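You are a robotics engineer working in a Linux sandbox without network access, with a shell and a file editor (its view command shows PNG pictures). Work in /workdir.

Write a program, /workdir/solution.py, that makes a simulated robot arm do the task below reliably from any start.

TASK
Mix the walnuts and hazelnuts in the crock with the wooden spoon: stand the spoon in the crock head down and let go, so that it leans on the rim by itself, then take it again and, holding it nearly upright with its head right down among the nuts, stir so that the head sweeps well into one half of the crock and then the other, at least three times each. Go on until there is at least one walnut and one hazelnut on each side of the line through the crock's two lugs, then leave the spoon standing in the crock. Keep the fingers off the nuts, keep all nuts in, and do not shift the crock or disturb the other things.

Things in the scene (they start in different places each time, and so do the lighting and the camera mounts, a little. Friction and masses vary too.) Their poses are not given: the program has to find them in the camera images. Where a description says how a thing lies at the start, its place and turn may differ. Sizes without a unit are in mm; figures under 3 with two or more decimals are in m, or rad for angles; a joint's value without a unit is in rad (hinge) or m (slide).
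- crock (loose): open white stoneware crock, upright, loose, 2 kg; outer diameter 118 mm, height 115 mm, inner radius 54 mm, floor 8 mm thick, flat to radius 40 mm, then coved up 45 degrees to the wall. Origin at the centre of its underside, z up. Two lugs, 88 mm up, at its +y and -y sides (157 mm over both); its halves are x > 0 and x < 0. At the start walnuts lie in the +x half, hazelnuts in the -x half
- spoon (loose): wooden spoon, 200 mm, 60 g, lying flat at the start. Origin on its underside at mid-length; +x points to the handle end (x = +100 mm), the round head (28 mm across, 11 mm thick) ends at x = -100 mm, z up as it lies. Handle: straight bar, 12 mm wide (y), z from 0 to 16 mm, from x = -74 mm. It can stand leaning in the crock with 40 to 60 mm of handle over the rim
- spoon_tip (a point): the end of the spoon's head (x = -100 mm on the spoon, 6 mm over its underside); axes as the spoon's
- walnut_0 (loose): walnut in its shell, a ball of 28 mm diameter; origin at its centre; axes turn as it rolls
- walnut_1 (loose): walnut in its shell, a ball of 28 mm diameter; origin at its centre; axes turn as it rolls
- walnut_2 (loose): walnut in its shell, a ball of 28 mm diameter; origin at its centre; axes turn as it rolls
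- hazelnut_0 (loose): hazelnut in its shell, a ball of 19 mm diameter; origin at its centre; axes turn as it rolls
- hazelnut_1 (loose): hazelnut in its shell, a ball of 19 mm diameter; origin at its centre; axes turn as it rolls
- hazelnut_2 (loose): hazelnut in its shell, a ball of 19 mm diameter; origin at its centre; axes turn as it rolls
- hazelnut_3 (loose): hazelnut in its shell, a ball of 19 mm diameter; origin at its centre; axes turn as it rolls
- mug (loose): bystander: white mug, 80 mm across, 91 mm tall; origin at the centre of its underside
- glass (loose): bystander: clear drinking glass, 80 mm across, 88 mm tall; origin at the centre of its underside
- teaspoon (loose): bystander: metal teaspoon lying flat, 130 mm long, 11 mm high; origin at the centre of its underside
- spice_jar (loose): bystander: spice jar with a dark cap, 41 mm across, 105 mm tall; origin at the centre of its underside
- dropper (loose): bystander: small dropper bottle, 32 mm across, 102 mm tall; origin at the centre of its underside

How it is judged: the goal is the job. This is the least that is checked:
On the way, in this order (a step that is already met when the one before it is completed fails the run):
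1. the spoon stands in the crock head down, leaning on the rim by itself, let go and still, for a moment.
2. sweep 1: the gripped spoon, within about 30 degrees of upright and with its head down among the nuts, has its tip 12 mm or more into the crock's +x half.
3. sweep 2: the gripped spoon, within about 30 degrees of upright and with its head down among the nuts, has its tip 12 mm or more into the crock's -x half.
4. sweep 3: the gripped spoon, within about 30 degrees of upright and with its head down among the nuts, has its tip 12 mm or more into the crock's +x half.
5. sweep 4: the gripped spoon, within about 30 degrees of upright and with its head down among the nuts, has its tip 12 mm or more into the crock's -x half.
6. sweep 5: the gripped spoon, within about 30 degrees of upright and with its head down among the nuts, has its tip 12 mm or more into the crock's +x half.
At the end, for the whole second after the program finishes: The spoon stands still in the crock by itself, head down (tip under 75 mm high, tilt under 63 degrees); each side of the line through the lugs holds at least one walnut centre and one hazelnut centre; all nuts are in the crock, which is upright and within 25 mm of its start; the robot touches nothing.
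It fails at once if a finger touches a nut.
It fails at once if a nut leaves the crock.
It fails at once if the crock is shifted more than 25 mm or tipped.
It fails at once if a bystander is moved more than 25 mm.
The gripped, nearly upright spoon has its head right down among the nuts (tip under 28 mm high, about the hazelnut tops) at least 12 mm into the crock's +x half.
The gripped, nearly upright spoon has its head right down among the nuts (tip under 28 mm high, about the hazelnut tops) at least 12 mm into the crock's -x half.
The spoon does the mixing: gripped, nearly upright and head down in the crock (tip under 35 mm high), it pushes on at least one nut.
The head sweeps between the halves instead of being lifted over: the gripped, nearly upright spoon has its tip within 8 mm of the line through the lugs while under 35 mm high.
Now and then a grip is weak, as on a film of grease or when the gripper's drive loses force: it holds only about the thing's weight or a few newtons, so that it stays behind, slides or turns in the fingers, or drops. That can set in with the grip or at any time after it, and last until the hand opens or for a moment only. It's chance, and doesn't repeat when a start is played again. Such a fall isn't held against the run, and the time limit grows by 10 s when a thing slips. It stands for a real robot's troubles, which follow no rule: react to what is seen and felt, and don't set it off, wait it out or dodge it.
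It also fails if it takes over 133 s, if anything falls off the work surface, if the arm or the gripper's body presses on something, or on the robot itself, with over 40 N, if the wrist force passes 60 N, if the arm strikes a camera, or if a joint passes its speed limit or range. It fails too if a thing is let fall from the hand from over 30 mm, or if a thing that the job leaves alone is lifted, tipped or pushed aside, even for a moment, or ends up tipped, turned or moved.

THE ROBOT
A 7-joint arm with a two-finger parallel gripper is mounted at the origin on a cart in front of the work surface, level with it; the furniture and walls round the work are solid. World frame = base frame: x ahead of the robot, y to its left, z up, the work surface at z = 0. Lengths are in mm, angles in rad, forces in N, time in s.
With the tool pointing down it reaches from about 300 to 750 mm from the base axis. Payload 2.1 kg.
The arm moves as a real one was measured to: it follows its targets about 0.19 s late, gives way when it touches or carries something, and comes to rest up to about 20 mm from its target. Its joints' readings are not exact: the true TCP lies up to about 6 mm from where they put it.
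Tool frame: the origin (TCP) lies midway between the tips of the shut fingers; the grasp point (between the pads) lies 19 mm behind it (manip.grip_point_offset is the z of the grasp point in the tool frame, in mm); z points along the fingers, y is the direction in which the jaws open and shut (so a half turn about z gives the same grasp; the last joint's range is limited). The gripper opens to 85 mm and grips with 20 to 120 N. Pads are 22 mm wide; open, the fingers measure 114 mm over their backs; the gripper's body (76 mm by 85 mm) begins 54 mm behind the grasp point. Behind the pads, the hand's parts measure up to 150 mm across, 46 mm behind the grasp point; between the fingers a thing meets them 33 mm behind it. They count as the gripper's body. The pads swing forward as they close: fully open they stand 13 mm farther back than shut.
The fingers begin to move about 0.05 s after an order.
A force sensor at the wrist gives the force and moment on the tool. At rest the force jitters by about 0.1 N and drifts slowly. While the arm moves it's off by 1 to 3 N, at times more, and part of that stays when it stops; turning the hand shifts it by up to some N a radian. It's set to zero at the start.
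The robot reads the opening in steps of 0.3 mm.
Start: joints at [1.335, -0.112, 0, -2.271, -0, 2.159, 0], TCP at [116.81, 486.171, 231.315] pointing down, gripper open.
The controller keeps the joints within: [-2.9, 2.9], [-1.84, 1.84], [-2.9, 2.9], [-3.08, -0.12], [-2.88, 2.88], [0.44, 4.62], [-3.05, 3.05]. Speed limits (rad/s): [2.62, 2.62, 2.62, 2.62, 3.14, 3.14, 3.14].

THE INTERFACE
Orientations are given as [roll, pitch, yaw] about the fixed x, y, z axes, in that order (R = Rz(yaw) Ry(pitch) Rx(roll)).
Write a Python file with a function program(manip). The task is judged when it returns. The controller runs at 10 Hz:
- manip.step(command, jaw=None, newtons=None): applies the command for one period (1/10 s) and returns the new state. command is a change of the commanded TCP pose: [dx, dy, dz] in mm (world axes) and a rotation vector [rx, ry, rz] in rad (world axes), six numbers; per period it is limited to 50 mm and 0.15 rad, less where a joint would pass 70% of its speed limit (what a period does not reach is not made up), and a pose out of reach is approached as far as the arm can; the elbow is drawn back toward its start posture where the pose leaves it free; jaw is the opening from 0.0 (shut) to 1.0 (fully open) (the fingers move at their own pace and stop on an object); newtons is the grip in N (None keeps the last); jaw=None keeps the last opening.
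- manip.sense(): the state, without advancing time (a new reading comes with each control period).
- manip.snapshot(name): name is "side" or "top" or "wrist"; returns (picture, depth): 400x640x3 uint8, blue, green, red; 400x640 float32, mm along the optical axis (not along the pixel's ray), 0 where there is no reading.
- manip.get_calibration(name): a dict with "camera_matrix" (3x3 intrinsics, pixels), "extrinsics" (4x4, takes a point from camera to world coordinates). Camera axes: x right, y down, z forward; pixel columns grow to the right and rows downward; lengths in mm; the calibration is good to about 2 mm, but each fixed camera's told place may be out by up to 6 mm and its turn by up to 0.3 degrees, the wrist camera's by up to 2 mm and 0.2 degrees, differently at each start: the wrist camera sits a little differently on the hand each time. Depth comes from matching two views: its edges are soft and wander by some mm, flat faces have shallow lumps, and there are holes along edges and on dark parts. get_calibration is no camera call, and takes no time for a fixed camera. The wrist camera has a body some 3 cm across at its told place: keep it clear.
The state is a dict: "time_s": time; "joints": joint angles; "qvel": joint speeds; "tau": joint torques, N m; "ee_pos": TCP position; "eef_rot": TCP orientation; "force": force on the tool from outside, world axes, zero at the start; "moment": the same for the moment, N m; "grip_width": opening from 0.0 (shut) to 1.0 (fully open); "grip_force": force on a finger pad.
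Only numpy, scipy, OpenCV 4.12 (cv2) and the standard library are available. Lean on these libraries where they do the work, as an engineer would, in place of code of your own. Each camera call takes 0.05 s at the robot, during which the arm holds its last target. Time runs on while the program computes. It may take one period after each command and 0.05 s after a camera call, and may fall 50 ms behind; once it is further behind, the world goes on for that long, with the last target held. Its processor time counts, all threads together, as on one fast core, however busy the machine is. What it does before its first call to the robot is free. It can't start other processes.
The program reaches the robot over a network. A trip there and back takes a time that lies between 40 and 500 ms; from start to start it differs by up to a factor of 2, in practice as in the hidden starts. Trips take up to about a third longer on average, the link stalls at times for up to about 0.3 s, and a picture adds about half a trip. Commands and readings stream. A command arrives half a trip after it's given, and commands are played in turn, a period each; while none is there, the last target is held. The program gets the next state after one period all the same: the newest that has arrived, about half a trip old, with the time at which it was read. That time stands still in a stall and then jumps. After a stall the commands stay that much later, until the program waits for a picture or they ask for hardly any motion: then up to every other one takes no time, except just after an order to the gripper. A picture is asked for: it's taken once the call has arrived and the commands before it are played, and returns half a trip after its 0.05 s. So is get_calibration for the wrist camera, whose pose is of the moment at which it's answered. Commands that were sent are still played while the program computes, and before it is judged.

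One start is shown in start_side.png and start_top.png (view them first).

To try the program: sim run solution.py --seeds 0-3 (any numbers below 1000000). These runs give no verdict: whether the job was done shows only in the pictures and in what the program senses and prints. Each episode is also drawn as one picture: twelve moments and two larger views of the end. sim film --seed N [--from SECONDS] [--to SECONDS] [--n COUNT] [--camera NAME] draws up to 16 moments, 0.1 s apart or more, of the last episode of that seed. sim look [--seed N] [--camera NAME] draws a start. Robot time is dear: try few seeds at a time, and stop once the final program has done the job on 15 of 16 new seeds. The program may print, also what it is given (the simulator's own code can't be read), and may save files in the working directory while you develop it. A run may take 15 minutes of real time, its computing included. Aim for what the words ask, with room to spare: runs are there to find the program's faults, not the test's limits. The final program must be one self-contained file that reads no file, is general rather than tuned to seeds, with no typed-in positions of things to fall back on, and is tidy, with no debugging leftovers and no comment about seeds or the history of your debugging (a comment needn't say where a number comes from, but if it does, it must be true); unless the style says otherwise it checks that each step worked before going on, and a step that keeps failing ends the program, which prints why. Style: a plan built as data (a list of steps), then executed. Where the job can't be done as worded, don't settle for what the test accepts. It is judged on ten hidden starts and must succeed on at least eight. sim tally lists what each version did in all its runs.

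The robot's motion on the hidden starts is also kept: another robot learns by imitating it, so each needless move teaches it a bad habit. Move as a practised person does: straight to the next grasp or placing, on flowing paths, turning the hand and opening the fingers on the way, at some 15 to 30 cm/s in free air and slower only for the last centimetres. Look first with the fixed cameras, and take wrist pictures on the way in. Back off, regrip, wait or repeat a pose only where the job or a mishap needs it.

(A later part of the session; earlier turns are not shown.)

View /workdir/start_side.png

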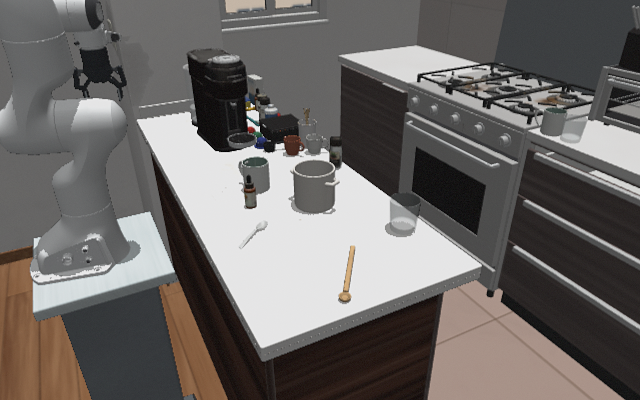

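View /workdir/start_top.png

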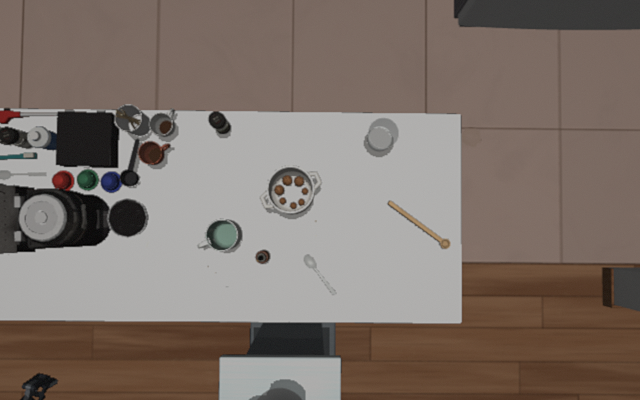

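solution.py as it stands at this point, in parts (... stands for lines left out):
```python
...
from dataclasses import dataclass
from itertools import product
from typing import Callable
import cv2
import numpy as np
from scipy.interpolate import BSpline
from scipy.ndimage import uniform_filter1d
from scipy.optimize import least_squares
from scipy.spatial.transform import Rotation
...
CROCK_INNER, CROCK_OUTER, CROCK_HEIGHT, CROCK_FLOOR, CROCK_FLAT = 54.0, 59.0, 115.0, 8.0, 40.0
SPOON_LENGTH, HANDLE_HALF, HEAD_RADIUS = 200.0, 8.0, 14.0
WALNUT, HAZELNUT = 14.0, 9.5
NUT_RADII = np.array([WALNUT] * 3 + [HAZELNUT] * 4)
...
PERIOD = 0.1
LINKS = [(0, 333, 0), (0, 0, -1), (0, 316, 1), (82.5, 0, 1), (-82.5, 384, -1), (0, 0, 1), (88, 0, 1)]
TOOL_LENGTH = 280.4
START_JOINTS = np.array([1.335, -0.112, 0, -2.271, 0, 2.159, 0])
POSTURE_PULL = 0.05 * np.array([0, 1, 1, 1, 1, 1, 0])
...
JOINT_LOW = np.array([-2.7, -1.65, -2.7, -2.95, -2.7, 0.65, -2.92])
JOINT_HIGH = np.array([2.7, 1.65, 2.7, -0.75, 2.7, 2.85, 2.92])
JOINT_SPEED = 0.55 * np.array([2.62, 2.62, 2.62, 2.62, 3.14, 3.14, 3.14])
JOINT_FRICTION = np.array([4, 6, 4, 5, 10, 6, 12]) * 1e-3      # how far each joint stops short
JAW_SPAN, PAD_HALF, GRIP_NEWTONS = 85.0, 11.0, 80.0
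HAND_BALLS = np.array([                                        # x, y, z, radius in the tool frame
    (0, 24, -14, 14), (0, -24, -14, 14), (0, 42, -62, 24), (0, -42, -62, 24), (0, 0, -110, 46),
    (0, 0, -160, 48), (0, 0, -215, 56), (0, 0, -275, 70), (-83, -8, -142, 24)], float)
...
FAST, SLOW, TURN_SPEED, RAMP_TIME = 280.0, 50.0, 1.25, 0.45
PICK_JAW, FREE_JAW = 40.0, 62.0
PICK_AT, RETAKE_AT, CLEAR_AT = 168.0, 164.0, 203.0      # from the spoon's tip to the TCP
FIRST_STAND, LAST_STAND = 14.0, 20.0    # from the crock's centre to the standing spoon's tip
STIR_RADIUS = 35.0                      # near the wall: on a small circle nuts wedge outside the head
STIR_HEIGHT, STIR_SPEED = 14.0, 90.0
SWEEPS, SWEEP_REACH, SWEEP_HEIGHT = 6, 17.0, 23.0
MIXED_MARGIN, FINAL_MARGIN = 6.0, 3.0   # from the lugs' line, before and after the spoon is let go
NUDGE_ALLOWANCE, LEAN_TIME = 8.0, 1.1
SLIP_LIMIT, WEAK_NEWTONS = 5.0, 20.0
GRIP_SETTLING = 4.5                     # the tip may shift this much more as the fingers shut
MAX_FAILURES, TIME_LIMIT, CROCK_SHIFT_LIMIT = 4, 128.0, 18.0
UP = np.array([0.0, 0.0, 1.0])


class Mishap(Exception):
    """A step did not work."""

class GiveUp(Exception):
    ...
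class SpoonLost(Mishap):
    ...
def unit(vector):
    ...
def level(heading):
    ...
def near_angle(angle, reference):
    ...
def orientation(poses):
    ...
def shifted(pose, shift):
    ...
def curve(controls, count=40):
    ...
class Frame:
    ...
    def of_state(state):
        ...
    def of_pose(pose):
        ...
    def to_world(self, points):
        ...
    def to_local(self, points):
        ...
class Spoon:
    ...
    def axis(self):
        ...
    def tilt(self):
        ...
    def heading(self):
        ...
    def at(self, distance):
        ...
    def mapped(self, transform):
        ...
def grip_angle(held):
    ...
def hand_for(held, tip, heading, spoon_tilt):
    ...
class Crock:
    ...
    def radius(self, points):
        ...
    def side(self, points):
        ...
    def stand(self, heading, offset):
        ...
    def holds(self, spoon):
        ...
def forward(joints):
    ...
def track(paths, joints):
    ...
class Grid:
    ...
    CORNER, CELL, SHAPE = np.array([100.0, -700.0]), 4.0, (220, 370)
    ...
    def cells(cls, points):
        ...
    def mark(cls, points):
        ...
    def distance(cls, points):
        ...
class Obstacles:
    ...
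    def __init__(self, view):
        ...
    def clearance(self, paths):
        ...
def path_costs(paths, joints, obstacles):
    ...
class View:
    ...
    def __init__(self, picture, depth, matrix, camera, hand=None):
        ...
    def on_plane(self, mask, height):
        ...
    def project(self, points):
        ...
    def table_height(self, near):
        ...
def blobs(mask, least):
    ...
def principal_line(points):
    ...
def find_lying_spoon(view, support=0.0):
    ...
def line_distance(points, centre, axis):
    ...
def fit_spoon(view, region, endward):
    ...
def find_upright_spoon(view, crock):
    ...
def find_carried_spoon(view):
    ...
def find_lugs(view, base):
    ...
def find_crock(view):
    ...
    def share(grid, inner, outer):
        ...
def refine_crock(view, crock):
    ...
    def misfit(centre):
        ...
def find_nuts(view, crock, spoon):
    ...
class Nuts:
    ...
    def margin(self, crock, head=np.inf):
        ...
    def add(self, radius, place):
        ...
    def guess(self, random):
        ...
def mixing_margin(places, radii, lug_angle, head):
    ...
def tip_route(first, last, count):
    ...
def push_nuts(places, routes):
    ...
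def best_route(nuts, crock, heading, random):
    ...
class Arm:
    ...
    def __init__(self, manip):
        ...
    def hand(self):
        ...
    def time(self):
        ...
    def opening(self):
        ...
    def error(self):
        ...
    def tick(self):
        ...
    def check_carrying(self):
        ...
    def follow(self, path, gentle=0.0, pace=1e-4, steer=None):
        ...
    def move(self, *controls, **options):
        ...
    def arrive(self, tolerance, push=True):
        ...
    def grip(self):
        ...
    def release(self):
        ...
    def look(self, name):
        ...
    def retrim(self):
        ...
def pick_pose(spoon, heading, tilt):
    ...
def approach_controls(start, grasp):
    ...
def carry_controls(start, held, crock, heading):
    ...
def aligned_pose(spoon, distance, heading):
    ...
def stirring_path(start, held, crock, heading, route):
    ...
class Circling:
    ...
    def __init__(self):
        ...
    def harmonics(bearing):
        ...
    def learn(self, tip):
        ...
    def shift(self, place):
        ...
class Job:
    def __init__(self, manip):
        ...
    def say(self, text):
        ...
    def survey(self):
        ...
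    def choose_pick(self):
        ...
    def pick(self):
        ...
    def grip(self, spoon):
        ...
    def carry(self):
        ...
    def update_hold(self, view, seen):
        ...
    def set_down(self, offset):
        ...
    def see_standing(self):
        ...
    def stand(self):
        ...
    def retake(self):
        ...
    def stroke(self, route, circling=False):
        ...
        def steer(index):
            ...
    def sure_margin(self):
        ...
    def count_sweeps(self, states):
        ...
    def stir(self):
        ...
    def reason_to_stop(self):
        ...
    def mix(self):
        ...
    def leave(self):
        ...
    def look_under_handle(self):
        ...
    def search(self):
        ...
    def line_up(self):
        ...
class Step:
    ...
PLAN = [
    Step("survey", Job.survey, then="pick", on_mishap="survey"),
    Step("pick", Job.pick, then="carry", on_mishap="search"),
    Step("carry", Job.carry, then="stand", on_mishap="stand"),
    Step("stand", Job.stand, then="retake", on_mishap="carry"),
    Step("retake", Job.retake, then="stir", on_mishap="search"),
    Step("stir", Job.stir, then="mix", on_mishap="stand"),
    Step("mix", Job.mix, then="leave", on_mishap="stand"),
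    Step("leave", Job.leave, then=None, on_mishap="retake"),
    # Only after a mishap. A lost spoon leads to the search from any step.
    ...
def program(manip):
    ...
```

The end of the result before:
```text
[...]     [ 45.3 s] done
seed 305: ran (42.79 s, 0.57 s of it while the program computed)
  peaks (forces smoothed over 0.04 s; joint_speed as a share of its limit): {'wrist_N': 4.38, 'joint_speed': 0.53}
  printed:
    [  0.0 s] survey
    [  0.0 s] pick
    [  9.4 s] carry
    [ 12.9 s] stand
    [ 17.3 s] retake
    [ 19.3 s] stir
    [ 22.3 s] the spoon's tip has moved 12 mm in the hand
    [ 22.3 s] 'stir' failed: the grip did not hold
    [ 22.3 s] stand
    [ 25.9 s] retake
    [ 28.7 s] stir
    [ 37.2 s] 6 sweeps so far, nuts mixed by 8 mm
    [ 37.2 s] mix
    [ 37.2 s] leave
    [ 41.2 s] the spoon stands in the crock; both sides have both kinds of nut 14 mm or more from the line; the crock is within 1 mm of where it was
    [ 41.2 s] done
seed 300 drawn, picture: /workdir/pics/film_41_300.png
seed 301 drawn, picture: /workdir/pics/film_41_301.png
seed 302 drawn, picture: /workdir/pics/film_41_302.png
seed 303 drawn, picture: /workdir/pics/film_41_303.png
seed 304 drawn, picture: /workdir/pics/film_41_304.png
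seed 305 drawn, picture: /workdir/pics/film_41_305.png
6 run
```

```bash
cd /workdir && sed -n 360,810p solution.py
```

```bash
cd /workdir && sed 's/MAX_FAILURES, TIME_LIMIT, CROCK_SHIFT_LIMIT = 4, 128.0/MAX_FAILURES, TIME_LIMIT, CROCK_SHIFT_LIMIT = 4, 52.0/' solution.py | cat - wrap.txt > dev.py; sim run dev.py --seeds 301-303 | tee -a runs.log
```

```text
    if not lines:
        return None
    centre, axis = max(lines, key=lambda line: np.sum(line_distance(points, *line) < 5))
    for _ in range(2):
        centre, axis = principal_line(points[line_distance(points, centre, axis) < 7])
    axis = axis * np.sign(endward(centre) @ axis)
    facing = view.camera.origin - centre
    centre = centre - HANDLE_HALF * unit(facing - (facing @ axis) * axis)
    seen = view.points[mask & view.valid].astype(float)
    seen = seen[line_distance(seen, centre, axis) < HEAD_RADIUS + 3]
    end = centre + axis * np.percentile((seen - centre) @ axis, 99.7)
    return Spoon(end - SPOON_LENGTH * axis, end)


def find_upright_spoon(view, crock):
    region = (crock.radius(view.points) < 150) & (view.points[..., 2] > crock.base[2] + 50)
    return fit_spoon(view, region, lambda _: UP)


def find_carried_spoon(view):
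    local = view.hand.to_local(view.points)
    region = (np.abs(local[..., 1]) < 25) & (np.linalg.norm(local, axis=-1) < SPOON_LENGTH) & (view.points[..., 2] > 60)
    return fit_spoon(view, region, lambda middle: view.hand.origin - middle)


def find_lugs(view, base):
    """The direction of the line through the lugs, and the number of points that show it."""
    offsets = view.points[view.valid & ~view.brown] - base
    radius = np.linalg.norm(offsets[:, :2], axis=1)
    offsets = offsets[(radius > 67) & (radius < 84) & (offsets[:, 2] > 55) & (offsets[:, 2] < 104)]
    if len(offsets) < 10:
        return 0.0, 0
    angles = np.arctan2(offsets[:, 1], offsets[:, 0])
    angle = np.angle(np.exp(2j * angles).sum()) / 2
    turn = near_angle(2 * (angles - angle), 0) / 2
    turn = turn[np.abs(turn) < 0.5]
    return (angle + np.percentile(turn, [4, 96]).mean(), len(turn)) if len(turn) else (angle, 0)


def find_crock(view):
    """The crock seen from above: a high ring of its size with brown things low inside."""
    height = view.points[..., 2]
    high = Grid.mark(view.points[view.valid & (height > 55) & (height < 135)]).astype(np.float32)
    brown = Grid.mark(view.points[view.valid & view.brown & (height > 0) & (height < 55)]).astype(np.float32)
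    radius = np.hypot(*np.mgrid[-20:21, -20:21]) * Grid.CELL

    def share(grid, inner, outer):
        ring = ((radius >= inner) & (radius <= outer)).astype(np.float32)
        return cv2.filter2D(grid, -1, ring / ring.sum())

    score = (share(high, 50, 61) - share(high, 0, 38) - share(high, 68, 80)) * (share(brown, 0, 48) > 0.1)
    if score.max() < 0.15:
        return None
    base = np.r_[Grid.CORNER + Grid.CELL * np.array(np.unravel_index(score.argmax(), score.shape)), 0]
    return Crock(base, find_lugs(view, base)[0])


def refine_crock(view, crock):
    """Fit the crock's wall, inside and outside, in a wrist picture; keep what the picture does not show."""
    height = view.points[..., 2]
    wall = view.valid & ~view.brown & (height > 35) & (height < 108) & (np.abs(crock.radius(view.points) - 56) < 18)
    points, rays = view.points[wall][::5, :2].astype(float), view.rays[wall][::5, :2]
    if len(points) < 150:
        return crock

    def misfit(centre):
        inside = np.sum((points - centre) * rays, axis=1) > 0
        return np.linalg.norm(points - centre, axis=1) - np.where(inside, CROCK_INNER, CROCK_OUTER)

    centre = crock.base[:2]
    for scale in (5.0, 1.0):
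        centre = least_squares(misfit, centre, loss="cauchy", f_scale=scale).x
    if np.median(np.abs(misfit(centre))) > 3:
        return crock
    base = np.r_[centre, view.table_height(centre)]
    angle, evidence = find_lugs(view, base)
    if evidence > 0.6 * crock.lug_evidence + 50:
        return Crock(base, near_angle(2 * angle, 2 * crock.lug_angle) / 2, max(evidence, crock.lug_evidence))
    return Crock(base, crock.lug_angle, crock.lug_evidence)


def find_nuts(view, crock, spoon):
    """Try balls all over the crock's floor against the picture's colour and depth."""
    spots = np.mgrid[-45:46:1.5, -45:46:1.5].reshape(2, -1).T
    toward = unit(view.camera.origin - crock.base)
    across = unit(np.cross(toward, [1, 0, 0]))
    reach, angle = 0.88 * np.sqrt((np.arange(40)[:, None] + 0.5) / 40), 2.4 * np.arange(40)[:, None]
    cap = reach * (np.cos(angle) * across + np.sin(angle) * np.cross(toward, across)) + np.sqrt(1 - reach ** 2) * toward
    trials, nuts = [], Nuts([], {})
    for radius in (WALNUT, HAZELNUT):
        places = spots[np.linalg.norm(spots, axis=1) <= CROCK_INNER - radius + 1]
        on_cove = np.linalg.norm(places, axis=1) - CROCK_FLAT + radius * np.sqrt(2)
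        centres = crock.base + np.c_[places, CROCK_FLOOR + np.maximum(radius, on_cove)]
        surface = centres[:, None] + radius * cap
        pixels = np.clip(np.round(view.project(surface)).astype(int), 0, np.array(view.depth.shape[::-1]) - 1)
        pixels = pixels[..., 1], pixels[..., 0]
        seen, valid = view.points[pixels], view.valid[pixels]
        nearer = (seen - surface) @ toward
        in_sight = valid & (nearer < 12) & (line_distance(seen, spoon.tip, spoon.axis) > HANDLE_HALF + 2)
        hit = in_sight & view.brown[pixels] & (np.abs(nearer) < 4.5)
        misses = (in_sight & ~hit).mean(1)
        scores = hit.mean(1) - 2 * misses - 0.03 * (np.abs(nearer) * hit).mean(1)
        places = places @ [1, 1j]
        trials += [(scores[i], radius, places[i]) for i in np.flatnonzero(scores > 0.3)]
        nuts.unrefuted[radius] = places[misses <= max(0.15, np.percentile(misses, 10))]
    for _, radius, place in sorted(trials, key=lambda trial: -trial[0]):
        nuts.add(radius, place)
    return nuts


# ---------------------------------------------------------------- mixing
# Places on the crock's floor are complex numbers, counted from its centre.

@dataclass
class Nuts:
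    seen: list          # (radius, place) of each nut that is told for sure
    unrefuted: dict     # for each radius, the places where the picture allows such a nut

    def margin(self, crock, head=np.inf):
        radii, places = np.array(self.seen, complex).reshape(-1, 2).T
        return mixing_margin(places, radii.real, crock.lug_angle, head)

    def add(self, radius, place):
        if all(abs(place - other) > radius + size - 4 for size, other in self.seen):
            self.seen.append((radius, place))

    def guess(self, random):
        """Places for all the nuts, in the order of NUT_RADII, with the hidden ones drawn by lot."""
        placed = list(self.seen)
        for radius in (WALNUT, HAZELNUT):
            for _ in range(np.sum(NUT_RADII == radius) - sum(size == radius for size, _ in self.seen)):
                options = self.unrefuted[radius]
                overlap = sum((np.maximum(radius + size - 2 - np.abs(options - place), 0) for size, place in placed),
                              2 * random.random(len(options)))
                placed.append((radius, options[overlap.argmin()]))
        return np.concatenate([[place for size, place in placed if size == radius][:np.sum(NUT_RADII == radius)]
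                               for radius in (WALNUT, HAZELNUT)])


def mixing_margin(places, radii, lug_angle, head):
    """How far from the lugs' line both sides have a nut of each kind; zero if one is missing.

    Nuts next to the spoon's head count for less, as standing the spoon may nudge them.
    """
    side = (places * np.exp(-1j * lug_angle)).imag
    doubt = NUDGE_ALLOWANCE * (np.abs(places - head) < radii + HEAD_RADIUS + 3)
    return np.min([np.max((sign * side - doubt)[..., radii == kind], axis=-1, initial=0)
                   for kind in (WALNUT, HAZELNUT) for sign in (-1, 1)], axis=0)


def tip_route(first, last, count):
    """From the standing place (on the real axis) to the wall, along it between two bearings, and back."""
    corners = np.r_[LAST_STAND, STIR_RADIUS * np.exp(1j * np.linspace(first, last, count)), LAST_STAND]
    covered = np.r_[0, np.cumsum(np.abs(np.diff(corners)) + 1e-6)]
    route = np.interp(np.linspace(0, covered[-1], count), covered, corners)
    window = 2 * round(8 * count / covered[-1]) + 1
    return uniform_filter1d(route, window, mode="nearest")


def push_nuts(places, routes):
    """Where the spoon's head leaves the nuts, and how much it wedges them, for rows of places and routes."""
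    radii = NUT_RADII.astype(np.float32)
    gaps = 2 * np.sqrt(radii[:, None] * radii) * (1 - np.eye(len(radii), dtype=np.float32))
    places = places.astype(np.complex64)
    rolling, wedging = np.zeros_like(places), np.zeros(len(places))
    for tips in routes.astype(np.complex64).T:
        before, places = places, places + 0.7 * rolling
        distance = np.abs(places) + 1e-6
        places *= 1 - np.clip(distance - (CROCK_FLAT - 0.41 * radii), 0, 0.8) / distance    # down the cove
        for _ in range(2):
            off_head = places - tips[:, None]
            off_head.imag -= np.clip(off_head.imag, -7, 7)
            places += off_head * np.maximum((radii + 5.5) / (np.abs(off_head) + 1e-6) - 1, 0)
            apart = places[:, :, None] - places[:, None]
            places += 0.6 * (apart * np.maximum(gaps / (np.abs(apart) + 1e-6) - 1, 0)).sum(2)
            distance = np.abs(places) + 1e-6
            in_wall = np.maximum(distance + radii + 1 - CROCK_INNER, 0)
            places *= 1 - in_wall / distance
        rolling = places - before
        wedging += in_wall.sum(1)
    return places, wedging


def best_route(nuts, crock, heading, random):
    """The short stroke most likely to leave the nuts mixed, and in sight, without wedging them."""
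    arcs = [way * np.radians([first, first + span]) for way in (1, -1) for first in range(30, 181, 30)
            for span in range(-150, 301, 50) if 25 <= first + span <= 335 and (first, span) != (30, 0)]
    routes = np.array([tip_route(*arc, 56) for arc in arcs])
    for tries, keep in ((4, 10), (20, 1)):
        places = np.array([nuts.guess(random) for _ in range(tries)]) * np.exp(-1j * heading)
        astray = random.normal(0, 3, (tries, 2)) @ [1, 1j]
        after, wedging = push_nuts(np.tile(places, (len(routes), 1)),
                                   (routes[:, None] + astray[:, None]).reshape(-1, routes.shape[1]))
        hidden = ((np.abs(after.imag) < 10) & (after.real < LAST_STAND)) | (after.real < -30)
        margin = mixing_margin(np.where(hidden, 0, after), NUT_RADII, crock.lug_angle - heading, LAST_STAND)
        scores = (np.minimum(margin, 14) - 0.05 * wedging).reshape(-1, tries).mean(1)
        routes = routes[np.argsort(0.01 * np.abs(np.diff(routes)).sum(1) - scores)[:keep]]
    return routes[0]


# ---------------------------------------------------------------- moving

class Arm:
    """Streams smooth paths, leading each joint by its friction and trimming the offset left at rest."""

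    def __init__(self, manip):
        self.manip = manip
        self.state = manip.sense()
        self.history = [self.state]
        hand = Frame.of_state(self.state)
        self.pose = np.r_[hand.origin, self.state["eef_rot"][2] + np.pi, 0]
        self.sent = hand.origin, orientation(self.pose)
        self.trim, self.wanted_trim, self.lead = np.zeros(6), np.zeros(6), np.zeros(6)
        self.direction, self.nudge = np.zeros(7), np.zeros(3)
        self.jaw, self.carrying = JAW_SPAN, False
        calibration = manip.get_calibration("wrist")
        camera = np.array(calibration["extrinsics"])
        self.wrist_matrix = calibration["camera_matrix"]
        self.mount = Frame(hand.to_local(camera[:3, 3]), hand.rotation.T @ camera[:3, :3])

    @property
    def hand(self):
        return Frame.of_state(self.state)

    @property
    def time(self):
        return self.state["time_s"]

    @property
    def opening(self):
        return self.state["grip_width"] * JAW_SPAN

    def error(self):
        turn = orientation(self.pose) * Rotation.from_euler("xyz", self.state["eef_rot"]).inv()
        return np.r_[self.pose[:3] - self.state["ee_pos"], turn.as_rotvec()]

    def tick(self):
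        """Command the present pose for one period."""
        self.trim += 0.35 * (self.wanted_trim - self.trim)
        offset = self.trim + self.lead
        position = self.pose[:3] + offset[:3] + self.nudge
        rotation = Rotation.from_rotvec(offset[3:]) * orientation(self.pose)
        command = np.r_[position - self.sent[0], (rotation * self.sent[1].inv()).as_rotvec()]
        self.sent = position, rotation
        self.state = self.manip.step(command, self.jaw / JAW_SPAN, GRIP_NEWTONS)
        self.history.append(self.state)
        self.check_carrying()

    def check_carrying(self):
        if self.carrying and self.opening < 6:
            self.carrying = False
            raise SpoonLost("the spoon slid out of the fingers")

    def follow(self, path, gentle=0.0, pace=1e-4, steer=None):
        """Follow a path briskly, as the joints allow, and slowly over its last `gentle` mm.

        pace is the least time for each of its pieces. steer(place on the path) gives a shift of
        the hand, or None to stop there.
        """
        (angles,), (jacobians,) = track(path[None], self.state["joints"])
        steps, joint_steps = np.diff(path, axis=0), np.diff(angles, axis=0)
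        lengths = np.linalg.norm(steps[:, :3], axis=1)
        to_go = np.cumsum(lengths[::-1])[::-1]
        speeds = np.minimum(FAST, SLOW + 5 * np.maximum(to_go - gentle, 0)) if gentle else FAST
        durations = np.max([lengths / speeds, np.linalg.norm(steps[:, 3:], axis=1) / TURN_SPEED,
                            np.abs(joint_steps / JOINT_SPEED).max(1), np.full(len(steps), pace)], axis=0)
        clock = np.r_[0, np.cumsum(durations)]
        ramp = max(2, round(min(RAMP_TIME, 2 * clock[-1]) / PERIOD))
        count = int(np.ceil(clock[-1] / PERIOD))
        times = np.cumsum(np.convolve(np.ones(count), np.ones(ramp) / ramp)) * clock[-1] / count
        places = np.interp(times, clock, np.arange(len(path)))
        previous = angles[0]
        for place in places:
            i = min(int(place), len(steps) - 1)
            self.pose, joints = path[i] + (place - i) * steps[i], angles[i] + (place - i) * joint_steps[i]
            self.direction = np.clip(self.direction + np.clip(2 * (joints - previous) / JOINT_FRICTION, -1, 1), -1, 1)
            self.lead = jacobians[i] @ (JOINT_FRICTION * self.direction) * [1000, 1000, 1000, 1, 1, 1]
            nudge = steer(place) if steer else 0.7 * self.nudge
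            if nudge is None:
                return
            self.nudge, previous = nudge, joints
            self.tick()

    def move(self, *controls, **options):
        self.follow(curve([self.pose, *controls]), **options)

    def arrive(self, tolerance, push=True):
        """Hold until the hand is within a tolerance (x, y, z) of its pose, pushing on if it stops short."""
        wait = 5
        for _ in range(25):
            if np.all(np.abs(self.error()[:3]) < tolerance):
                return True
            old, new = self.history[-3], self.history[-1]
            if wait <= 0 and np.linalg.norm(new["ee_pos"] - old["ee_pos"]) < 9 * (new["time_s"] - old["time_s"]):
                if not push:
                    break
                self.wanted_trim = self.trim + np.clip(self.error(), -8, 8)
                wait = 9
            wait -= 1
            self.tick()
        return False

    def grip(self):
        """Shut the fingers and check that the handle is between them."""
        self.jaw = 0.0
        for _ in range(25):
            self.tick()
            if self.opening < 6 or (self.state["grip_force"] > 0.5 and self.opening < 22
                                    and abs(self.opening - self.history[-2]["grip_width"] * JAW_SPAN) < 0.5):
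                break
        if not 6 < self.opening < 22:
            raise SpoonLost(f"the fingers shut to {self.opening:.0f} mm, not on the handle")
        self.carrying = True

    def release(self):
        """Open the fingers; later commands are played once they are off the handle."""
        self.jaw, self.carrying = FREE_JAW, False
        for _ in range(4):
            self.tick()

    def look(self, name):
        if name != "wrist":
            calibration = self.manip.get_calibration(name)
            camera = np.array(calibration["extrinsics"])
            return View(*self.manip.snapshot(name), calibration["camera_matrix"], Frame(camera[:3, 3], camera[:3, :3]))
        for _ in range(4):      # the arm lags its commands: let it come to rest
            self.tick()
        picture, depth = self.manip.snapshot(name)
        self.state = self.manip.sense()
        self.check_carrying()
        hand = self.hand
        camera = Frame(hand.to_world(self.mount.origin), hand.rotation @ self.mount.rotation)
        return View(picture, depth, self.wrist_matrix, camera, hand)

    def retrim(self):
        """Take up the offset of the resting, free hand, less the small part that is friction."""
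        error, most = self.error(), np.array([2, 2, 2, 0.005, 0.005, 0.005])
        self.wanted_trim = self.trim + error - np.clip(0.3 * error, -most, most)


# ---------------------------------------------------------------- the paths of the job

def pick_pose(spoon, heading, tilt):
    """Fingers round a level handle, the pads' lowest corner just over what it lies on."""
    return np.r_[spoon.at(PICK_AT) + (0.5 - HANDLE_HALF + PAD_HALF * np.sin(tilt)) * UP, heading, tilt]


def approach_controls(start, grasp):
    """Round the base and down to a pose over the grasp from which the camera sees the whole spoon."""
    above = shifted(grasp, 105 * UP + (45 - 90 * np.sin(grasp[4])) * level(grasp[3]))
    bearings = [np.arctan2(pose[1], pose[0]) for pose in (start, above)]
    height = max(start[2], above[2] + min(130, 0.6 * np.linalg.norm((above - start)[:2])))
    controls = [start]
    for share in (0.3, 0.7) if abs(bearings[1] - bearings[0]) > 0.8 else (0.5,):
        via = start + (above - start) * (share + 0.1)
        radius = np.interp(share, [0, 1], [np.hypot(*start[:2]), np.hypot(*above[:2])])
        via[:3] = radius * level(np.interp(share, [0, 1], bearings)) + height * UP
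        via[4] = start[4] + (above[4] - start[4]) * share ** 2
        controls.append(via)
    return controls + [above]


def carry_controls(start, held, crock, heading):
    """Up, and over to where the spoon slants head down above its place in the crock."""
    tip, tilt = crock.stand(heading, FIRST_STAND)
    above = hand_for(held, np.r_[tip[:2], crock.base[2] + CROCK_HEIGHT + 38], heading, tilt)
    lifted = shifted(start, 110 * UP)
    high = start + (above - start) * [0.1, 0.1, 0, 0.25, 0.35]
    high[2] = above[2] + 25
    over = start + (above - start) * 0.8
    over[2] = above[2] + 15
    return [start, lifted, high, over, above]


def aligned_pose(spoon, distance, heading):
    """The hand in line with a leaning spoon."""
    return np.r_[spoon.at(distance), heading, np.arctan2(-spoon.axis @ level(heading), spoon.axis[2])]


def stirring_path(start, held, crock, heading, route):
    """Hand poses that take the tip along a route, with the handle kept well inside the rim.

    Over the first centimetres they blend in from the way the spoon is held at the start.
    """
    places = route * np.exp(1j * heading)
    values = np.array([(place.real, place.imag, STIR_HEIGHT, heading, 0.03 + ahead / 190)
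                       for place, ahead in zip(places, route.real)])
    tip = held.mapped(Frame.of_pose(start).to_world).tip - crock.base
    blend = np.clip(1 - np.r_[0, np.cumsum(np.abs(np.diff(route)))] / 30, 0, 1)
    values += np.outer(blend, np.r_[tip, start[3], start[4] + grip_angle(held)] - values[0])
    return np.array([hand_for(held, crock.base + value[:3], *value[3:]) for value in values])


class Circling:
    """Learns, by bearing, the shift of the hand that keeps the tip on its circle despite the soft wrist."""

    def __init__(self):
        self.weights = np.zeros((5, 2))         # harmonics of the outward and the upward shift
        self.weights[0, 0] = 2.0

    @staticmethod
    def harmonics(bearing):
        return np.array([1, np.cos(bearing), np.sin(bearing), np.cos(2 * bearing), np.sin(2 * bearing)])

    def learn(self, tip):
        """Take in where the tip is, counted from the crock's base."""
        error = np.clip([STIR_RADIUS - np.hypot(*tip[:2]), STIR_HEIGHT - tip[2]], -6, 6)
        self.weights += 0.03 * np.outer(self.harmonics(np.arctan2(tip[1], tip[0])), error)

    def shift(self, place):
        bearing, share = np.angle(place), min(abs(place) / STIR_RADIUS, 1) ** 2
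        shift = self.harmonics(bearing) @ self.weights * share + self.weights[0] * [0, 1 - share]
        outward, upward = np.clip(shift, -7, 7)
        return outward * level(bearing) + upward * UP


# ---------------------------------------------------------------- the steps

class Job:
    def __init__(self, manip):
        self.arm = Arm(manip)
        self.crock = self.obstacles = None
        self.spoon = None           # in the world, while it lies or stands
        self.held = None            # in the tool frame, while it is gripped
        self.slip_limit = SLIP_LIMIT
        self.stand_heading = None
        self.circling = Circling()
        self.sweeps = []            # the half of the crock that each sweep went into
        self.nuts = None
        self.crock_start = None
        self.random = np.random.default_rng(0)

    def say(self, text):
        print(f"[{self.arm.time:5.1f} s] {text}")

    def survey(self):
        view = self.arm.look("top")
        self.crock, self.spoon = find_crock(view), find_lying_spoon(view)
        if self.crock is None:
            raise Mishap("the crock is not seen")
        if self.spoon is None:
            self.spoon = find_lying_spoon(self.arm.look("side"))
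        if self.spoon is None:
            raise Mishap("the spoon is not seen")
        self.obstacles = Obstacles(view)

    def choose_pick(self):
        """The grasp, and the way the spoon will lean, that suit the arm best up to the stirring."""
        arm, nearest = self.arm, near_angle(self.spoon.heading, self.arm.pose[3])
        other = nearest - 2 * np.pi * np.sign(nearest - arm.pose[3])
        # At the end of the last joint's range the jaws may stand a little askew; they turn the spoon as they shut.
```

```text
seed 301: ran (50.03 s, 1.07 s of it while the program computed)
  peaks (forces smoothed over 0.04 s; joint_speed as a share of its limit): {'wrist_N': 5.8, 'joint_speed': 0.56}
  printed:
    [  0.3 s] survey
    [  0.3 s] pick
    [  9.0 s] carry
    [ 12.1 s] the spoon's tip has moved 19 mm in the hand
    [ 12.1 s] stand
    [ 16.6 s] retake
    [ 18.8 s] stir
    [ 19.8 s] 'stir' failed: the grip did not hold
    [ 19.8 s] stand
    [ 22.9 s] retake
    [ 26.4 s] stir
    [ 35.0 s] 6 sweeps so far, nuts mixed by 0 mm
    [ 35.0 s] mix
    [ 37.7 s] 6 sweeps so far, nuts mixed by 0 mm
    [ 40.4 s] 6 sweeps so far, nuts mixed by 0 mm
    [ 43.2 s] 6 sweeps so far, nuts mixed by 0 mm
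    [ 43.2 s] leave
    [ 46.8 s] looking under the handle
    [ 48.1 s] stopped: the nuts are not seen to be mixed, and no time is left for more stirring
    REC d/r_223213918.pkl
seed 302: ran (55.41 s, 0.54 s of it while the program computed)
  peaks (forces smoothed over 0.04 s; joint_speed as a share of its limit): {'wrist_N': 5.42, 'joint_speed': 0.51}
  printed:
    [  0.3 s] survey
    [  0.3 s] pick
    [  8.1 s] carry
    [ 11.7 s] stand
    [ 15.5 s] 'stand' failed: the spoon does not stand in the crock
    [ 15.5 s] search
    [ 16.7 s] line up
    [ 22.1 s] retake
    [ 28.0 s] stir
    [ 36.5 s] the spoon's tip has moved 17 mm in the hand
    [ 36.5 s] 'stir' failed: the grip did not hold
    [ 36.5 s] stand
    [ 40.5 s] retake
    [ 43.1 s] 'retake' failed: the fingers shut to 1 mm, not on the handle
    [ 43.1 s] search
    [ 46.8 s] line up
    [ 48.3 s] 'line up' failed: the spoon does not stand in the crock
    [ 48.3 s] search
    [ 52.0 s] line up
    [ 53.6 s] 'line up' failed: the spoon does not stand in the crock
    [ 53.6 s] stopped before 'search': out of time
    REC d/r_223216925.pkl
seed 303: ran (47.71 s, 0.63 s of it while the program computed)
  peaks (forces smoothed over 0.04 s; joint_speed as a share of its limit): {'wrist_N': 8.81, 'joint_speed': 0.49}
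  printed:
    [  0.5 s] survey
    [  0.5 s] pick
    [ 10.6 s] carry
    [ 11.5 s] 'carry' failed: the spoon slid out of the fingers
    [ 11.5 s] search
    [ 12.9 s] pick
    [ 18.4 s] carry
    [ 22.0 s] stand
    [ 26.8 s] retake
    [ 29.5 s] stir
    [ 38.3 s] 6 sweeps so far, nuts mixed by 0 mm
    [ 38.3 s] mix
    [ 41.4 s] 6 sweeps so far, nuts mixed by 19 mm
    [ 41.4 s] leave
    [ 45.5 s] the spoon stands in the crock; both sides have both kinds of nut 19 mm or more from the line; the crock is within 3 mm of where it was
    [ 45.5 s] done
    REC d/r_223219175.pkl
seed 301 drawn, picture: /workdir/pics/film_44_301.png
seed 302 drawn, picture: /workdir/pics/film_44_302.png
seed 303 drawn, picture: /workdir/pics/film_44_303.png
3 run
```

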